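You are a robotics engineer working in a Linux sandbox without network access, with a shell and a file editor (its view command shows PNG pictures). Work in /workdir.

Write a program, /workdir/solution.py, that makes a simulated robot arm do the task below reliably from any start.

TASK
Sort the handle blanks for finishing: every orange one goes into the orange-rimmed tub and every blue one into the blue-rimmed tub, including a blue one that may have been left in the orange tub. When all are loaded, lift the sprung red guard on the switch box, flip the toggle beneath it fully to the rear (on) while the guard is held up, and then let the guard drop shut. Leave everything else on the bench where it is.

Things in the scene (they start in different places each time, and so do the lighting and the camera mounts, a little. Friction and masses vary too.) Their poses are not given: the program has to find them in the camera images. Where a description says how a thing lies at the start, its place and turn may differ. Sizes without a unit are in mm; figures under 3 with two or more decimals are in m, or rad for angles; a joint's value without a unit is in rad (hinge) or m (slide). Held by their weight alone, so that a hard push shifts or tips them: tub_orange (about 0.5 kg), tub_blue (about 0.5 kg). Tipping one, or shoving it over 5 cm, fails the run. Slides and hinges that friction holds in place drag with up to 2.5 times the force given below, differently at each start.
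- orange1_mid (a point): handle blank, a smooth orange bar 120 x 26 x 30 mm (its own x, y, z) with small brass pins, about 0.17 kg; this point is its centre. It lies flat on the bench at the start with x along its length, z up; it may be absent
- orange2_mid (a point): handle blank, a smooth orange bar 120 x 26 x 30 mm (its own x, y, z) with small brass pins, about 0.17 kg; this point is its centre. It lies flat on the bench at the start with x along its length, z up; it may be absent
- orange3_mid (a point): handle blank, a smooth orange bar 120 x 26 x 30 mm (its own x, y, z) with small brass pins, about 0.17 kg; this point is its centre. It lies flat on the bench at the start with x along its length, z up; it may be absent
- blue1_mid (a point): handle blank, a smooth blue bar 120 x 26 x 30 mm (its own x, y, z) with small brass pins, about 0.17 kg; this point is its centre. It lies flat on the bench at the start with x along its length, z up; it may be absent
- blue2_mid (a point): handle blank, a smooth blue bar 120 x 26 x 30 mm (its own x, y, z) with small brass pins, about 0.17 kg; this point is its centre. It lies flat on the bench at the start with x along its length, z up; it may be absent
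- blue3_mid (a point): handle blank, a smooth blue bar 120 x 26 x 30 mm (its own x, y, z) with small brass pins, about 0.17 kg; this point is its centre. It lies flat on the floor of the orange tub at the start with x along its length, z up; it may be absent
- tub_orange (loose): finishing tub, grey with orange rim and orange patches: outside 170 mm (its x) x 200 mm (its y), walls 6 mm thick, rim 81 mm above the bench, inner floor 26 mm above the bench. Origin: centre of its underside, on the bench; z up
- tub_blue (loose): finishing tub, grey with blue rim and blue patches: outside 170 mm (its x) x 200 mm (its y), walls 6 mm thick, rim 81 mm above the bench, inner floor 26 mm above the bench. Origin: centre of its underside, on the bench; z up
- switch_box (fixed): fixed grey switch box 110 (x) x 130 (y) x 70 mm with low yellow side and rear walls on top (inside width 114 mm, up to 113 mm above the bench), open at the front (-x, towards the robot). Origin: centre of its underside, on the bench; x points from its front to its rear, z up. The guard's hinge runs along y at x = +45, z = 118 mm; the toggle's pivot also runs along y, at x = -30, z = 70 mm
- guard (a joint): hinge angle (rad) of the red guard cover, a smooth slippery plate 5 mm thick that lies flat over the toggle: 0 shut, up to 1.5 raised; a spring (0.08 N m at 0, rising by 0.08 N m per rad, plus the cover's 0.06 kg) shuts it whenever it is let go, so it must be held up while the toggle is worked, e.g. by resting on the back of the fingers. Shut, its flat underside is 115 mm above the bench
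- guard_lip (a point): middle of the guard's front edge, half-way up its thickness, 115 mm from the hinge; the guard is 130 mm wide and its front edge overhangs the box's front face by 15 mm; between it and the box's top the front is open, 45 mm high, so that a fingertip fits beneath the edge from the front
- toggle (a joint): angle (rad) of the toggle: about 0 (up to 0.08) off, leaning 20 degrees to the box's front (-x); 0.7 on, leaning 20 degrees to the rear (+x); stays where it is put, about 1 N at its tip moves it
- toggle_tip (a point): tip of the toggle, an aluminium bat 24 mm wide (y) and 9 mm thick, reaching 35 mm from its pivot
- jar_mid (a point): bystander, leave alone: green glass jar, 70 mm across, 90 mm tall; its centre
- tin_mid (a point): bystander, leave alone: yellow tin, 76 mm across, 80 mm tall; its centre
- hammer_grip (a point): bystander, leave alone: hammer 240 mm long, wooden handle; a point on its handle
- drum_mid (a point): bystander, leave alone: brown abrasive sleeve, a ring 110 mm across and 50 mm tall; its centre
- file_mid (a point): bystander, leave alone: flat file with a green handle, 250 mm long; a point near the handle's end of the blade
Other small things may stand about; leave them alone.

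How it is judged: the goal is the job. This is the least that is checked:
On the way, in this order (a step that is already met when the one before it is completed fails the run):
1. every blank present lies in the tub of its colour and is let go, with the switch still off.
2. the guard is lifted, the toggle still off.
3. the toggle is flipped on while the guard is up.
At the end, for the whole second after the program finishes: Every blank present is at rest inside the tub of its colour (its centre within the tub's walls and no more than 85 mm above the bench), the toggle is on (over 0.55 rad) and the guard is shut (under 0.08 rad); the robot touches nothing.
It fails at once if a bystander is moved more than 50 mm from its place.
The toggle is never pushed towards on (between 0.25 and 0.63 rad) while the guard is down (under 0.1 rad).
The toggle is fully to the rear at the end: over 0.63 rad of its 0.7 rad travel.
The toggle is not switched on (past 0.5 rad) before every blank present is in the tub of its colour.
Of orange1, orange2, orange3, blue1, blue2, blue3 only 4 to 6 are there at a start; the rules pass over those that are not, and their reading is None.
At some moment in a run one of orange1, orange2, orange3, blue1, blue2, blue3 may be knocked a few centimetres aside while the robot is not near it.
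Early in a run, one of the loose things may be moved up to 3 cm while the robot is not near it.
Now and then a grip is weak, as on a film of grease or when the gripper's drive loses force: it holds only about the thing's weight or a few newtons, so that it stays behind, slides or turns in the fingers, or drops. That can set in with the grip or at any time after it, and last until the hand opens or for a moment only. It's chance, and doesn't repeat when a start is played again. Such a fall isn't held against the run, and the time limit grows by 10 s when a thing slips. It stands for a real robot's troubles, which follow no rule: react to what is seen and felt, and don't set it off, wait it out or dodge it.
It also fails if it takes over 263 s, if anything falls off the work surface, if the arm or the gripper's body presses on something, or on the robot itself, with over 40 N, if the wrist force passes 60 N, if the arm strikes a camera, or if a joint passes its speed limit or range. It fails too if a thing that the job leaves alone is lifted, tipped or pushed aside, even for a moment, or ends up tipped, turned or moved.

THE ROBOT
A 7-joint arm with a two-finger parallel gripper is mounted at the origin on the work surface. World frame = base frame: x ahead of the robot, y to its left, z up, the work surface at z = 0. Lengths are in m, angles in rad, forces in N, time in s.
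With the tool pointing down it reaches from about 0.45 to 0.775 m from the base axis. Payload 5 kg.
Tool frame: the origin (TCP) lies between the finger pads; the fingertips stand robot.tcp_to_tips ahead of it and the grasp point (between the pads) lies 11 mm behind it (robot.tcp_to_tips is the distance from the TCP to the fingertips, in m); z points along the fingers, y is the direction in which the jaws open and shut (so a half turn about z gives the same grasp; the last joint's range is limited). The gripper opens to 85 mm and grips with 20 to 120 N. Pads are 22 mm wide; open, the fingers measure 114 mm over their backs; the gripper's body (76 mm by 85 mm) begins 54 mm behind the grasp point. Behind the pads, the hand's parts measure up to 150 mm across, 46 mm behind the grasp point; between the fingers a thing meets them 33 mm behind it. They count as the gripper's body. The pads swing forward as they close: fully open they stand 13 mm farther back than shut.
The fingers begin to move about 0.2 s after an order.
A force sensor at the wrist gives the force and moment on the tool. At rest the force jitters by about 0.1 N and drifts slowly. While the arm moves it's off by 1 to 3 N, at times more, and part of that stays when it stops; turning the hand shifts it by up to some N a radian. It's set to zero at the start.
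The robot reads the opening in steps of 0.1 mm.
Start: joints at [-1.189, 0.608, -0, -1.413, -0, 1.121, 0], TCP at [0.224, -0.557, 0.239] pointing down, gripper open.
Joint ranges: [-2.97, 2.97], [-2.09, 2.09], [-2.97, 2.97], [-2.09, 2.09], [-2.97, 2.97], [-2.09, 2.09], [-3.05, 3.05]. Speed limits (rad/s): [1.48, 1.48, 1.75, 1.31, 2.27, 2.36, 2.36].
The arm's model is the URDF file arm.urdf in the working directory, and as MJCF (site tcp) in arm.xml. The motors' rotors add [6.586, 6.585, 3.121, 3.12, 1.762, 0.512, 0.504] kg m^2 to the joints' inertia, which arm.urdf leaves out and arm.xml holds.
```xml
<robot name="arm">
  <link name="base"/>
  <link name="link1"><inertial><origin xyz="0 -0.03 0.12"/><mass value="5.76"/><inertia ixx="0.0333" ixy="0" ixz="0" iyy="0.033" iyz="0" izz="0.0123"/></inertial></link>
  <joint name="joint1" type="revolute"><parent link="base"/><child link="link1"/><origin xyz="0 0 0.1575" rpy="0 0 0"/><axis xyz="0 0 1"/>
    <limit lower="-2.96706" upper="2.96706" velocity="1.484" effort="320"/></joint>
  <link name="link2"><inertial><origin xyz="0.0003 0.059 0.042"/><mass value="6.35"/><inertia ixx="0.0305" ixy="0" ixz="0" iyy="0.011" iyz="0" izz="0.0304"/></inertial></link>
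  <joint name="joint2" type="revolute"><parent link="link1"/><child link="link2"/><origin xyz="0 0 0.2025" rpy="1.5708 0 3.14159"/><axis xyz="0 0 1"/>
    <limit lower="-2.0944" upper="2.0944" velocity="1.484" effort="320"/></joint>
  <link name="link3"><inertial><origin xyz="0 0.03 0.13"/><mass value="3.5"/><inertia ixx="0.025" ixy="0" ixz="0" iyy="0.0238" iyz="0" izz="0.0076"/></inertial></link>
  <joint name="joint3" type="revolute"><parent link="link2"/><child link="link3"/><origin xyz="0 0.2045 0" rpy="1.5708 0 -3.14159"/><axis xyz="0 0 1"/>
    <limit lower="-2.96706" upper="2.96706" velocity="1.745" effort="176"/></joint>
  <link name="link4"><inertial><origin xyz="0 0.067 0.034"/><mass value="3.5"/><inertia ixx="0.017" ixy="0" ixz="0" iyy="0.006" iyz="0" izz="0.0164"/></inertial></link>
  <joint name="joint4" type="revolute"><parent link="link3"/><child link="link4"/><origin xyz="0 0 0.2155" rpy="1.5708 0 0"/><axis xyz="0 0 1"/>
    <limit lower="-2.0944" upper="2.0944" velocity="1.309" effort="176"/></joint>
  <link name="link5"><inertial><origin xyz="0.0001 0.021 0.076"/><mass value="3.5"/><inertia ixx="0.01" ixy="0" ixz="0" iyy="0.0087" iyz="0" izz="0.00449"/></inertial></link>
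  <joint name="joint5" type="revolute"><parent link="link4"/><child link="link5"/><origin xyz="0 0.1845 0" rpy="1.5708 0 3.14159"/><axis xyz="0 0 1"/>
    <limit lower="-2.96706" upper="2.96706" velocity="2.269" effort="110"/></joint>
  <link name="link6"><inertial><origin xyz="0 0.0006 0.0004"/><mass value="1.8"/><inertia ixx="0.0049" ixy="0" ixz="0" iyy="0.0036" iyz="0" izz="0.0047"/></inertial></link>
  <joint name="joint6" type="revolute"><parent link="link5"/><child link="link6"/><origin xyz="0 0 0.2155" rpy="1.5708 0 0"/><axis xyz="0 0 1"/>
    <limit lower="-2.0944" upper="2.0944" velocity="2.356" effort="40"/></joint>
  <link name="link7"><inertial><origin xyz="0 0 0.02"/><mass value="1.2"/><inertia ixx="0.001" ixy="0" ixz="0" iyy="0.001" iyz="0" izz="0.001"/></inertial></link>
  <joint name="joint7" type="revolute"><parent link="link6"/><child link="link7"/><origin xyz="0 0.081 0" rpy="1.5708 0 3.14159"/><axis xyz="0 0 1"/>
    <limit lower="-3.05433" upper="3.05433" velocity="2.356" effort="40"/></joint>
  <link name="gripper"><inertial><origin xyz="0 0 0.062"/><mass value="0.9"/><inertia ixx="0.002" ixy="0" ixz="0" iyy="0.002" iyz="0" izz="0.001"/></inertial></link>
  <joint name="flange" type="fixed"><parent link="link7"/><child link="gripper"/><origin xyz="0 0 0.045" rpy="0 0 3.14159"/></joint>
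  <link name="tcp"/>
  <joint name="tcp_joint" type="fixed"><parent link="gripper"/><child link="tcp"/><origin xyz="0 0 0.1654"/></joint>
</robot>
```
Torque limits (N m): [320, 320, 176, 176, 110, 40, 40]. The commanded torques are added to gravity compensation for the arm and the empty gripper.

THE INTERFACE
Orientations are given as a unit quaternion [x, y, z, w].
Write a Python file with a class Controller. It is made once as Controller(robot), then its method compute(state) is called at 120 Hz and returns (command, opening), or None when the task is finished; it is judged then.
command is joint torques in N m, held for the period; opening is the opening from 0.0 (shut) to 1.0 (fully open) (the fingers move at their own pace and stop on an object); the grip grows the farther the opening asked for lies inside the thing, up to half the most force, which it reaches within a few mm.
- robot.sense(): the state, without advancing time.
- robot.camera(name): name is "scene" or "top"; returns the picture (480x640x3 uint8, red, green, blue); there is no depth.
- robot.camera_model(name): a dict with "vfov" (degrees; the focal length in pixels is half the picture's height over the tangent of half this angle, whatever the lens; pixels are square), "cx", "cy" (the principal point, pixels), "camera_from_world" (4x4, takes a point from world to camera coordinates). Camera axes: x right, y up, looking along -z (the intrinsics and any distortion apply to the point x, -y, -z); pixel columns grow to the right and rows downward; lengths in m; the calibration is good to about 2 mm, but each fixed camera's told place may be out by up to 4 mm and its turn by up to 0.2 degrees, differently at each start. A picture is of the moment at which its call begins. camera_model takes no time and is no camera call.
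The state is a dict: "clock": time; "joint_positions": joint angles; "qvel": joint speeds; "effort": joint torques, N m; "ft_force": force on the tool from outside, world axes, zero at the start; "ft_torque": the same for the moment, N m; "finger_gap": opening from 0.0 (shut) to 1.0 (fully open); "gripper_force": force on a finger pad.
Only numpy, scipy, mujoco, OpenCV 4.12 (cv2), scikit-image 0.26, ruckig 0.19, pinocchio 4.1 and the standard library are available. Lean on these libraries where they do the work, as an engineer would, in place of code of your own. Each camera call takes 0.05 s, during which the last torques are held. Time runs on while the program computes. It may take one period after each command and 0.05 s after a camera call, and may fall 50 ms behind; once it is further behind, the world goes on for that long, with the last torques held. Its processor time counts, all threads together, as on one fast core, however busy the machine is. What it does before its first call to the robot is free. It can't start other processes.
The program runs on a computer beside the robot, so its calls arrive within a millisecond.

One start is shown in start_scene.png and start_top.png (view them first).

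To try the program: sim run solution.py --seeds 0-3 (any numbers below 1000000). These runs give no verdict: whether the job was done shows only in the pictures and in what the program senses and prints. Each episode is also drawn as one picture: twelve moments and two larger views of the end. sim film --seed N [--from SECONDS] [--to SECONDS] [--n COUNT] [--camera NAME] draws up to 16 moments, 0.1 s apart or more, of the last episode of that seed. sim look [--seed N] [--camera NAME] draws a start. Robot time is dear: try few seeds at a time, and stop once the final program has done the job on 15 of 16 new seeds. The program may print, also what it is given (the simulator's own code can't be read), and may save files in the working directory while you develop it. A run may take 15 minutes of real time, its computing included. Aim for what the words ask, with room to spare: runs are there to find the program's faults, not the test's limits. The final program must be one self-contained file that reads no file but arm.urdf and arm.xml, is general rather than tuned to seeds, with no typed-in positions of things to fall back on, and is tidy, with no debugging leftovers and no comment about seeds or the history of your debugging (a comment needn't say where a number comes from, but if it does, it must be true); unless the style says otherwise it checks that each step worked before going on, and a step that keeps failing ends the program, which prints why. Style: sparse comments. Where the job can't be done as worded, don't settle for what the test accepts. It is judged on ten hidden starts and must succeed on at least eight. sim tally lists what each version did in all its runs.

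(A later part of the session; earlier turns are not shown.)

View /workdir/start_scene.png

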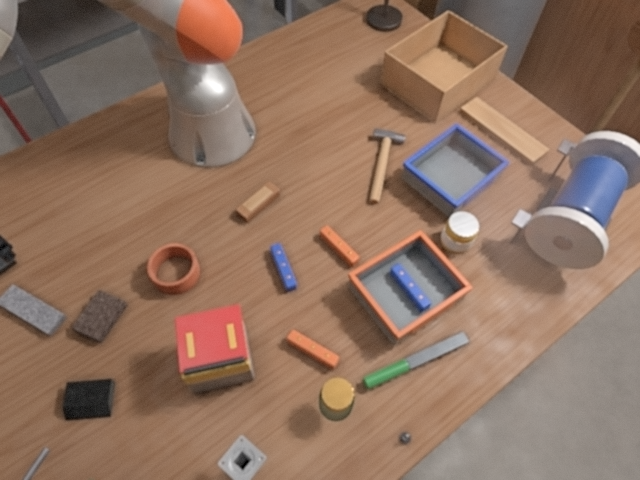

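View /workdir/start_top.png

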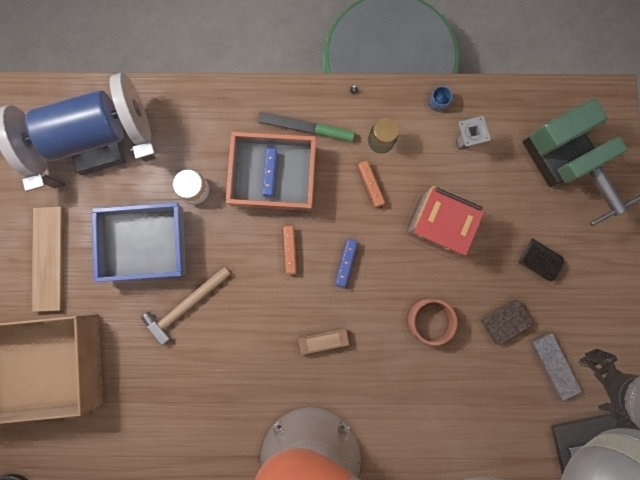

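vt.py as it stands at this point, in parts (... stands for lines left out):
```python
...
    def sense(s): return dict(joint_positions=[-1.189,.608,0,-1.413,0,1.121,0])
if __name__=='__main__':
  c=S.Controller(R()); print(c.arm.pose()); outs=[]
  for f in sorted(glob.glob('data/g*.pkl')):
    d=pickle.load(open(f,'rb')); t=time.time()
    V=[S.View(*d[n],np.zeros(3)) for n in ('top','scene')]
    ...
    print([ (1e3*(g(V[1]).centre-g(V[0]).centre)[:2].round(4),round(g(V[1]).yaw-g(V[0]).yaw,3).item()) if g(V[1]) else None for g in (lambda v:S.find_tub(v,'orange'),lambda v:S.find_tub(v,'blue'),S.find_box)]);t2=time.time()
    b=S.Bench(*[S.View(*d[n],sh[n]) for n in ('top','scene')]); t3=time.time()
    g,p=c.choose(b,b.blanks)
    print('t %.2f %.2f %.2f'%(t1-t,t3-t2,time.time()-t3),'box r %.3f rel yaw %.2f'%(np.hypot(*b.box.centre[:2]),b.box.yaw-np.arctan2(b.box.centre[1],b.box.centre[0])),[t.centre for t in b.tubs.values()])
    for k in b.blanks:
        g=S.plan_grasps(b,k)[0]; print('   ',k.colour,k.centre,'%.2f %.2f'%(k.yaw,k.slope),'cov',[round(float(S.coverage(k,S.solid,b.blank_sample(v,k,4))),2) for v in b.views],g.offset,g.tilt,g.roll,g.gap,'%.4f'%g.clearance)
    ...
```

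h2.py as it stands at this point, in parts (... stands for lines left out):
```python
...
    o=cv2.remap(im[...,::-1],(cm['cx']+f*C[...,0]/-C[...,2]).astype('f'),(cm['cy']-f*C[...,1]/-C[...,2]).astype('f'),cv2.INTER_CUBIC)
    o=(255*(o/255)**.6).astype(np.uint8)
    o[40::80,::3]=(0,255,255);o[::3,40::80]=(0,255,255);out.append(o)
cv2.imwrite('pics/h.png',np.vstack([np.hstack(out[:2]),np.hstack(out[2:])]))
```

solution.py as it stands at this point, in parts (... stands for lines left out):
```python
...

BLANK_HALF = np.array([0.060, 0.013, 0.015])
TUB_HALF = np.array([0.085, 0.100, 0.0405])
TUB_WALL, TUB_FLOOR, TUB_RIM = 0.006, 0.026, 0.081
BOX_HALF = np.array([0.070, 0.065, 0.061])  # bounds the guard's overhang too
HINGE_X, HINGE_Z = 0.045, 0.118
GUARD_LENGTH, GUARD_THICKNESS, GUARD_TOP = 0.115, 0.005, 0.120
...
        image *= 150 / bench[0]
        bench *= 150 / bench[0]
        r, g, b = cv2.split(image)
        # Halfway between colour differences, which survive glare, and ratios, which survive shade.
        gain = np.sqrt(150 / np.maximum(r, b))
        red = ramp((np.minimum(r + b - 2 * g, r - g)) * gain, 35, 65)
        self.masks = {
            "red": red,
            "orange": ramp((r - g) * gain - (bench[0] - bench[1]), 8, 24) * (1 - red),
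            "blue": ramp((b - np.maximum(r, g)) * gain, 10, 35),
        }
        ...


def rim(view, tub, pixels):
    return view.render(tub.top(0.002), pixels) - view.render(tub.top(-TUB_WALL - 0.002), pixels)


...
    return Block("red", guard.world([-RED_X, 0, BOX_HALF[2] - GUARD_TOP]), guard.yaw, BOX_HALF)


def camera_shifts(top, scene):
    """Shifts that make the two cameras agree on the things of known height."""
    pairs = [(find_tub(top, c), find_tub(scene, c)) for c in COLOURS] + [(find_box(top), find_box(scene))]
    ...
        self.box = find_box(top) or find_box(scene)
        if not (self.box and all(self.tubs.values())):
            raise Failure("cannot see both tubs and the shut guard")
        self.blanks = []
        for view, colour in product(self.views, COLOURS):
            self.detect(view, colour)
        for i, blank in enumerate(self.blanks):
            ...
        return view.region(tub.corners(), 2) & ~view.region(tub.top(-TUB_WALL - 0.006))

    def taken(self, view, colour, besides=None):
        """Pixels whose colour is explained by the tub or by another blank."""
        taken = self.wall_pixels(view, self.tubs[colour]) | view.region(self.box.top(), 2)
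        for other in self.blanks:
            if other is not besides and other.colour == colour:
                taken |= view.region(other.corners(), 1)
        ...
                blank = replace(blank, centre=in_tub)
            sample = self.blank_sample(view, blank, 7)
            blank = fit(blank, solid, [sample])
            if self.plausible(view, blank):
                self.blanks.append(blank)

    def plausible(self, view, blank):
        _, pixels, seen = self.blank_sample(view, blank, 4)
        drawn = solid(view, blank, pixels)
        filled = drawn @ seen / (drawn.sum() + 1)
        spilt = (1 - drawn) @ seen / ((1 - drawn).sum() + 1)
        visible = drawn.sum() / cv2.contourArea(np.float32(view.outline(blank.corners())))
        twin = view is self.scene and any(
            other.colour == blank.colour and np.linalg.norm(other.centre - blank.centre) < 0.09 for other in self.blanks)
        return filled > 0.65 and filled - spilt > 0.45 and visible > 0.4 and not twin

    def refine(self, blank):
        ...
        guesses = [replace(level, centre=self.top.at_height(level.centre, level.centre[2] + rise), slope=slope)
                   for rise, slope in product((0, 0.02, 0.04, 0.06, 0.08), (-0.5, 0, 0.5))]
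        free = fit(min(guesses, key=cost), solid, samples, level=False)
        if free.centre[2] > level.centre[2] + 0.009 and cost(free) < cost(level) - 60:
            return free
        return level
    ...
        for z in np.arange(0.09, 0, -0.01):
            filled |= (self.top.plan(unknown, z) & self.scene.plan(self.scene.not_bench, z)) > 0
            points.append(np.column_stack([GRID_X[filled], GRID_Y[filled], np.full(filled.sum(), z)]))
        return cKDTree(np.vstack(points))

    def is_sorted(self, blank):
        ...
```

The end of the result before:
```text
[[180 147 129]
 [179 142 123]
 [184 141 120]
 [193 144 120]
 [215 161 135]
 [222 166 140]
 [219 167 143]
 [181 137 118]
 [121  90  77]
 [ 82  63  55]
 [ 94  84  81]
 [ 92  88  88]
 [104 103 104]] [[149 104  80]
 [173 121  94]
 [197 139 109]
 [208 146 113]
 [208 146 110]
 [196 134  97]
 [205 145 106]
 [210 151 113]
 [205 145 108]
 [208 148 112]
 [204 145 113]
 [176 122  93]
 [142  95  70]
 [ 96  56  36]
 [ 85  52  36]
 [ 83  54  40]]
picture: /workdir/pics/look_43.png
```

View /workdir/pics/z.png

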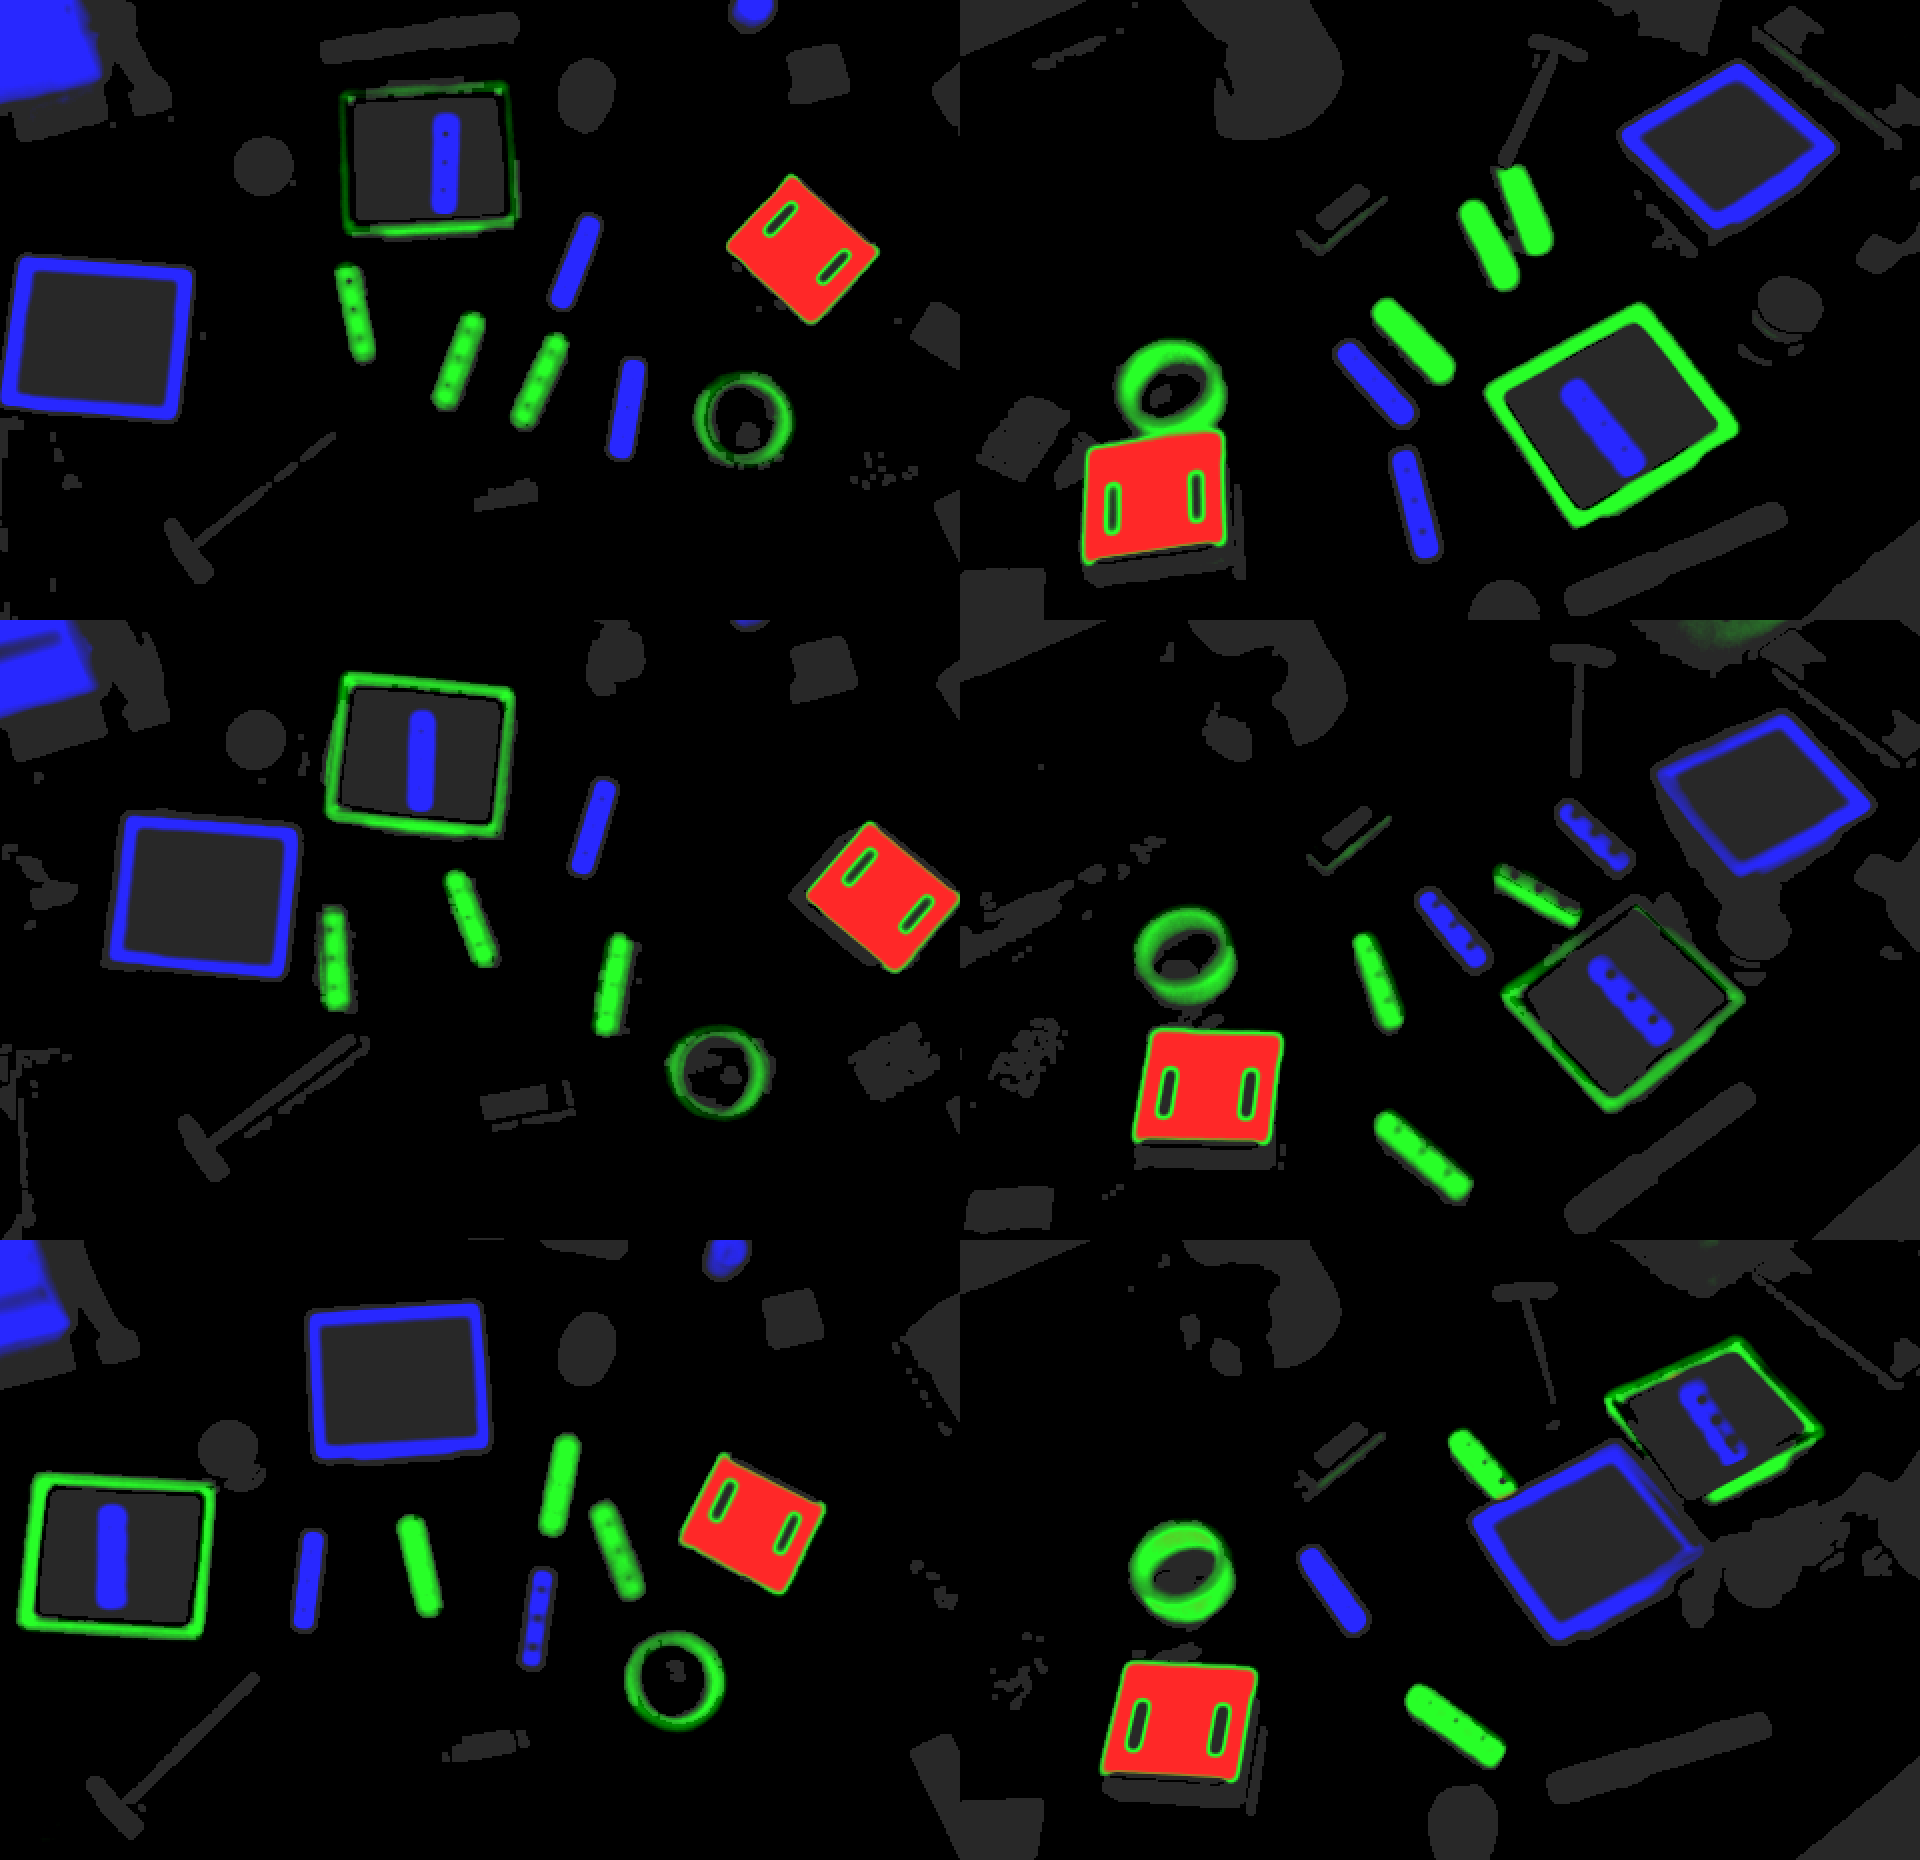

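```bash
cd /workdir; cat > ed.py <<'E'
def sub(*pairs,f='solution.py'):
    s=open(f).read()
    for a,b in zip(pairs[::2],pairs[1::2]):
        assert s.count(a)==1,(s.count(a),a); s=s.replace(a,b)
    open(f,'w').write(s)
E
python - <<'E'
from ed import sub
sub('''        # Halfway between colour differences, which survive glare, and ratios, which survive shade.
        gain = np.sqrt(150 / np.maximum(r, b))
        red = ramp((np.minimum(r + b - 2 * g, r - g)) * gain, 35, 65)''','''        # Colour differences survive glare; the gain makes up for shade.
        gain = np.maximum(1, np.sqrt(150 / np.maximum(r, b)))
        red = ramp(np.minimum(r + b - 2 * g, r - g) * gain, 42, 72)''',
'8, 24) * (1 - red)','9, 26) * (1 - red)',
'''    return view.render(tub.top(0.002), pixels) - view.render(tub.top(-TUB_WALL - 0.002), pixels)''',
'''    outer, inner = tub.top(0.002), tub.top(-TUB_WALL - 0.002)
    opening = np.minimum(view.render(inner, pixels), view.render(inner - RIM_DEPTH * UP, pixels))
    return view.render(np.vstack([outer, outer - RIM_DEPTH * UP]), pixels) - opening''',
'''TUB_WALL, TUB_FLOOR, TUB_RIM = 0.006, 0.026, 0.081
''','''TUB_WALL, TUB_FLOOR, TUB_RIM, RIM_DEPTH = 0.006, 0.026, 0.081, 0.008
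SLEEVE_RADIUS, SLEEVE_HEIGHT = 0.055, 0.050
''',
'''def camera_shifts(''','''def find_sleeve(view):
    """Points round the abrasive sleeve, whose brown passes for orange."""
    radius = np.hypot(*GRID * np.mgrid[-18:19, -18:19])
    band = abs(radius - SLEEVE_RADIUS + 0.006) < 0.006
    rest = (radius < SLEEVE_RADIUS + 0.012) & ~band
    kernel = np.float32(band / band.sum() - rest / rest.sum())
    scores = cv2.filter2D(view.plan(np.sqrt(view.masks["orange"]), SLEEVE_HEIGHT), -1, kernel)
    score, centre, _ = peak(scores, 0 * scores, 0.0)
    if score < 0.4:
        return None
    return centre + [(SLEEVE_RADIUS * np.cos(a), SLEEVE_RADIUS * np.sin(a), z)
                     for a in np.arange(0, 2 * np.pi, 0.1) for z in np.linspace(0, SLEEVE_HEIGHT, 6)]


def camera_shifts(''',
'''        self.blanks = []
''','''        self.sleeve = find_sleeve(top)
        self.blanks = []
''',
'''explained by the tub or by another blank."""
        taken = self.wall_pixels(view, self.tubs[colour]) | view.region(self.box.top(), 2)
''','''explained by something other than the given blank."""
        taken = self.wall_pixels(view, self.tubs[colour]) | view.region(self.box.top(), 2)
        if colour == "orange" and self.sleeve is not None:
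            taken |= view.region(self.sleeve, 1)
''',
'''            if self.plausible(view, blank):
                self.blanks.append(blank)

    def plausible(self, view, blank):''','''            if self.shows(view, blank, 0.35) and (view is self.top or self.overlooked(blank)):
                self.blanks.append(blank)

    def overlooked(self, blank):
        others = [other.centre for other in self.blanks if other.colour == blank.colour]
        return all(np.linalg.norm(c - blank.centre) > 0.09 for c in others) and self.shows(self.top, blank, 0.05)

    def shows(self, view, blank, least_visible):''',
'''        twin = view is self.scene and any(
            other.colour == blank.colour and np.linalg.norm(other.centre - blank.centre) < 0.09 for other in self.blanks)
        return filled > 0.65 and filled - spilt > 0.45 and visible > 0.4 and not twin''','''        return filled > 0.55 and filled - spilt > 0.4 and visible > least_visible''',
'level.centre[2] + 0.009 and cost(free) < cost(level) - 60','level.centre[2] + 0.014 and cost(free) < cost(level) - 80',
'''        return cKDTree(np.vstack(points))''','''        return cKDTree(np.vstack(points if self.sleeve is None else points + [self.sleeve]))''')
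E
python vt.py
cat > vl.py <<'E'
import pickle,glob,cv2,numpy as np
import solution as S, vt
d=pickle.load(open(sorted(glob.glob('data/g*.pkl'))[4],'rb')); o=[]
S.Bench.refine=lambda s,b:b
for i in range(4,44):
    im=cv2.imread(f'pics/look_{i}.png')[...,::-1].copy()
    b=S.Bench(*[S.View(im,d['top'][1],np.zeros(3)) for _ in 'ab'])
    print(i+6,len(b.blanks),b.sleeve is not None,'%.2f'%min(S.coverage(k,S.solid,b.blank_sample(b.top,k,4)) for k in b.blanks),'%.4f'%min(S.plan_grasps(b,k)[0].clearance for k in b.blanks),'box r %.3f rel yaw %.2f'%(np.hypot(*b.box.centre[:2]),b.box.yaw-np.arctan2(b.box.centre[1],b.box.centre[0])))
    im=im[...,::-1].copy()
    for k in b.blanks: cv2.circle(im,np.int32(b.top.project(k.centre)),4,(0,255,0),-1)
    o.append(im[90:320,100:500])
cv2.imwrite('pics/h.png',np.vstack([np.hstack(o[i:i+5]) for i in range(0,40,5)]))
E
python vl.py
```

View /workdir/pics/z.png

View /workdir/pics/h.png

```text
(array([ 0.224, -0.557,  0.231]), array([[ 0.373, -0.928, -0.   ],
       [-0.928, -0.373,  0.   ],
       [-0.   , -0.   , -1.   ]]))
[(array([ 0.4, -0.3]), 0.002), (array([ 2.4, -2.2]), 0.007), (array([0.6, 1.7]), 0.007)]
t 0.62 0.92 0.08 box r 0.667 rel yaw 0.16 [array([0.701, 0.043, 0.041]), array([0.506, 0.395, 0.041])]
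    orange [ 0.483 -0.064  0.015] 0.10 0.00 cov [0.89, 0.86] [ 0.     0.    -0.004] 0 0 0.046 0.0127
    orange [0.426 0.089 0.015] -0.22 0.00 cov [0.88, 0.9] [ 0.     0.    -0.004] 0 0.15 0.046 0.0081
    orange [0.411 0.158 0.015] -0.34 0.00 cov [0.88, 0.91] [ 0.     0.    -0.004] 0 0 0.046 0.0081
    blue [ 0.504 -0.132  0.015] 0.10 0.00 cov [0.8, 0.71] [ 0.     0.    -0.004] 0 0 0.046 0.0127
    blue [ 0.649 -0.176  0.015] -0.36 0.00 cov [0.79, 0.78] [ 0.     0.    -0.004] 0 0 0.046 0.0546
    blue [0.707 0.034 0.041] -0.04 0.00 cov [0.9, 0.85] [ 0.     0.    -0.004] 0 0 0.046 0.0300
[(array([ 6.8, -4.6]), 0.003), (array([ 6.2, -4. ]), -0.0), (array([ 6.5, -4.2]), 0.004)]
t 0.60 0.86 0.09 box r 0.680 rel yaw 0.13 [array([ 0.676, -0.001,  0.041]), array([0.518, 0.369, 0.041])]
    orange [ 0.603 -0.181  0.015] 0.15 0.00 cov [0.91, 0.91] [ 0.     0.    -0.004] 0 -0.15 0.046 -0.0008
    orange [0.473 0.209 0.015] -0.09 0.00 cov [0.91, 0.88] [ 0.     0.    -0.004] 0 0.15 0.046 0.0087
    orange [ 0.501 -0.142  0.015] 0.16 0.00 cov [0.92, 0.92] [-0.024  0.    -0.004] 0 0 0.046 0.0102
    blue [0.444 0.015 0.015] 0.21 0.00 cov [0.89, 0.67] [ 0.     0.    -0.004] 0 0 0.046 0.0242
    blue [ 0.459 -0.073  0.015] -0.21 0.00 cov [0.86, 0.71] [ 0.     0.    -0.004] 0 0 0.046 0.0162
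    blue [ 0.685 -0.019  0.041] -0.02 0.00 cov [0.94, 0.9] [ 0.     0.    -0.004] 0 0 0.046 0.0208
[(array([0.4, 0.4]), 0.004), (array([-0.7,  1.7]), 0.008), (array([-0.3, -0.1]), -0.001)]
t 0.58 0.93 0.07 box r 0.641 rel yaw -0.07 [array([0.678, 0.076, 0.041]), array([0.561, 0.4  , 0.041])]
    orange [ 0.477 -0.116  0.015] -0.28 0.00 cov [0.89, 0.83] [ 0.     0.    -0.004] 0 0 0.046 0.0466
    orange [0.493 0.109 0.015] 0.36 0.00 cov [0.88, 0.63] [ 0.     0.    -0.004] 0 0 0.046 0.0485
    orange [ 0.679 -0.193  0.015] 0.24 0.00 cov [0.86, 0.8] [ 0.     0.    -0.004] 0 0 0.046 0.0852
    blue [ 0.473 -0.008  0.015] 0.01 0.00 cov [0.87, 0.56] [ 0.     0.    -0.004] 0 0 0.046 0.0412
    blue [0.467 0.218 0.015] 0.07 0.00 cov [0.81, 0.44] [ 0.     0.    -0.004] 0 0 0.046 0.0259
    blue [0.678 0.092 0.041] 0.01 0.00 cov [0.93, 0.69] [ 0.     0.    -0.004] 0 0 0.046 0.0228
[(array([-5.5,  1.4]), 0.004), (array([-4.9,  2.3]), 0.004), (array([-5.3,  2. ]), -0.004)]
t 0.59 0.81 0.08 box r 0.687 rel yaw -0.02 [array([0.691, 0.085, 0.041]), array([0.522, 0.337, 0.041])]
    orange [0.501 0.028 0.015] 0.37 0.00 cov [0.86, 0.84] [ 0.     0.    -0.004] 0 0 0.046 0.0602
    orange [0.449 0.193 0.015] 0.05 0.00 cov [0.77, 0.84] [ 0.012  0.    -0.002] 0 0.3 0.046 0.0084
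    orange [ 0.42  -0.146  0.015] -0.18 0.00 cov [0.84, 0.86] [-0.024  0.    -0.004] 0 0 0.046 0.0097
    blue [ 0.613 -0.125  0.015] -0.30 0.00 cov [0.83, 0.81] [ 0.     0.    -0.004] 0 0 0.046 0.0500
    blue [0.692 0.086 0.041] -0.03 0.00 cov [0.91, 0.85] [ 0.     0.    -0.004] 0 0 0.046 0.0362
[(array([ 2.3, -1.7]), 0.057), (array([ 0.3, -3.8]), -0.002), (array([ 1. , -3.7]), 0.001)]
t 0.63 0.80 0.08 box r 0.660 rel yaw -0.08 [array([0.539, 0.351, 0.041]), array([0.586, 0.114, 0.041])]
    orange [0.408 0.102 0.015] 0.02 0.00 cov [0.88, 0.86] [ 0.     0.    -0.004] 0 0 0.046 0.0693
    orange [ 0.664 -0.125  0.015] 0.32 0.00 cov [0.87, 0.85] [ 0.     0.    -0.004] 0 0 0.046 0.0653
    blue [ 0.447 -0.147  0.015] -0.01 0.00 cov [0.83, 0.76] [ 0.     0.    -0.004] 0 0 0.046 0.0882
    blue [0.537 0.364 0.041] -0.20 0.00 cov [0.9, 0.67] [ 0.     0.    -0.004] 0 0 0.046 0.0251
[(array([ 2.9, -0.4]), 0.003), (array([0.2, 1.4]), 0.005), (array([ 2.9, -2.6]), 0.002)]
t 0.64 0.90 0.07 box r 0.653 rel yaw 0.17 [array([0.67 , 0.117, 0.041]), array([0.51 , 0.413, 0.041])]
    orange [ 0.484 -0.065  0.015] 0.19 0.00 cov [0.86, 0.86] [ 0.     0.    -0.004] 0 0 0.046 0.0408
    orange [0.481 0.071 0.015] -0.34 0.00 cov [0.88, 0.9] [ 0.     0.    -0.004] 0 0 0.046 0.0554
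    orange [ 0.483 -0.169  0.015] -0.28 0.00 cov [0.88, 0.92] [ 0.     0.    -0.004] 0 0 0.046 0.0355
    blue [0.433 0.19  0.015] -0.02 0.00 cov [0.77, 0.61] [ 0.     0.    -0.004] 0 0 0.046 0.0399
    blue [0.673 0.113 0.041] -0.04 0.00 cov [0.92, 0.86] [ 0.     0.    -0.004] 0 0 0.046 0.0329
[(array([-1.6,  0.1]), 0.003), (array([-0.5,  0.1]), 0.003), (array([-1.7, -0.5]), 0.007)]
t 0.60 0.87 0.07 box r 0.642 rel yaw 0.08 [array([0.492, 0.395, 0.041]), array([0.707, 0.077, 0.041])]
    orange [0.492 0.05  0.015] 0.25 0.00 cov [0.91, 0.84] [ 0.     0.    -0.004] 0 0 0.046 0.0691
    orange [ 0.596 -0.12   0.015] -0.18 0.00 cov [0.87, 0.87] [ 0.     0.    -0.004] 0 0 0.046 0.0091
    orange [ 0.516 -0.192  0.015] 0.37 0.00 cov [0.71, 0.75] [ 0.036  0.    -0.004] 0 0 0.046 0.0101
    blue [0.472 0.184 0.015] -0.07 0.00 cov [0.72, 0.59] [ 0.     0.    -0.004] 0 0 0.046 0.0461
    blue [0.494 0.415 0.041] 0.05 0.00 cov [0.88, 0.81] [ 0.     0.    -0.004] 0 0 0.046 0.0182
    blue [ 0.431 -0.094  0.015] -0.13 0.00 cov [0.6, 0.42] [ 0.     0.    -0.004] 0 0 0.046 0.0606
[(array([-2.7,  3.8]), -0.0), (array([-2.2,  5.5]), -0.007), (array([-5.5,  2.3]), -0.007)]
t 0.62 0.95 0.09 box r 0.685 rel yaw -0.17 [array([0.677, 0.075, 0.041]), array([0.451, 0.454, 0.041])]
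    orange [ 0.418 -0.068  0.015] -0.41 0.00 cov [0.82, 0.82] [ 0.     0.    -0.004] 0 0 0.046 0.0410
    orange [0.44  0.032 0.015] -0.32 0.00 cov [0.82, 0.81] [ 0.     0.    -0.004] 0 0 0.046 0.0398
    orange [0.497 0.162 0.015] 0.26 0.00 cov [0.77, 0.8] [ 0.     0.    -0.004] 0 0 0.046 0.0599
    blue [ 0.386 -0.175  0.015] -0.16 0.00 cov [0.83, 0.78] [ 0.     0.    -0.004] 0 0 0.046 0.0495
    blue [ 0.565 -0.11   0.015] -0.35 0.00 cov [0.84, 0.78] [ 0.     0.    -0.004] 0 0 0.046 0.0228
    blue [0.68  0.054 0.041] -0.01 0.00 cov [0.91, 0.84] [ 0.     0.    -0.004] 0 0 0.046 0.0177
10 4 True 0.80 0.0221 box r 0.718 rel yaw 0.03
11 4 True 0.79 0.0176 box r 0.703 rel yaw -0.04
12 5 False 0.81 0.0184 box r 0.690 rel yaw -0.18
13 5 False 0.78 0.0144 box r 0.706 rel yaw -0.06
14 5 True 0.83 -0.0134 box r 0.630 rel yaw -0.03
15 6 True 0.80 0.0097 box r 0.689 rel yaw -0.15
16 5 True 0.86 0.0091 box r 0.710 rel yaw 0.11
17 6 True 0.77 0.0091 box r 0.684 rel yaw 0.03
18 6 True 0.81 0.0203 box r 0.682 rel yaw -0.16
19 6 True 0.74 0.0130 box r 0.641 rel yaw -0.13
20 4 True 0.70 0.0376 box r 0.661 rel yaw 0.06
21 5 True 0.66 0.0173 box r 0.682 rel yaw -0.13
22 6 True 0.83 0.0213 box r 0.698 rel yaw 0.12
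23 4 True 0.79 0.0246 box r 0.703 rel yaw -0.02
24 4 True 0.85 0.0168 box r 0.615 rel yaw 0.11
25 6 True 0.73 0.0087 box r 0.703 rel yaw 0.12
26 4 False 0.64 0.0091 box r 0.697 rel yaw 0.19
27 6 False 0.80 0.0173 box r 0.671 rel yaw -0.08
28 5 True 0.81 0.0111 box r 0.665 rel yaw -0.17
29 4 True 0.82 0.0234 box r 0.679 rel yaw 0.02
30 4 False 0.80 0.0196 box r 0.698 rel yaw 0.10
31 5 True 0.80 0.0166 box r 0.741 rel yaw 0.11
32 5 True 0.84 0.0106 box r 0.689 rel yaw 1.48
33 4 False 0.82 0.0307 box r 0.673 rel yaw -0.07
34 5 True 0.76 0.0073 box r 0.629 rel yaw 0.26
35 6 True 0.80 0.0087 box r 0.685 rel yaw 0.30
36 5 True 0.76 0.0126 box r 0.648 rel yaw 0.09
37 6 True 0.82 0.0103 box r 0.704 rel yaw 0.19
38 6 True 0.77 0.0089 box r 0.679 rel yaw 0.02
39 5 True 0.85 0.0150 box r 0.648 rel yaw 0.00
40 6 False 0.77 0.0216 box r 0.716 rel yaw -0.13
41 6 True 0.79 0.0154 box r 0.691 rel yaw 0.06
42 6 True 0.86 0.0103 box r 0.666 rel yaw 0.02
43 4 True 0.87 0.0203 box r 0.721 rel yaw 0.19
44 6 True 0.78 0.0086 box r 0.694 rel yaw 0.27
45 4 False 0.80 0.0107 box r 0.694 rel yaw 0.19
46 4 True 0.73 0.0169 box r 0.691 rel yaw 0.13
47 6 True 0.82 0.0095 box r 0.723 rel yaw -0.02
48 4 True 0.81 0.0235 box r 0.693 rel yaw 0.19
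49 5 True 0.74 0.0115 box r 0.652 rel yaw 0.05
```

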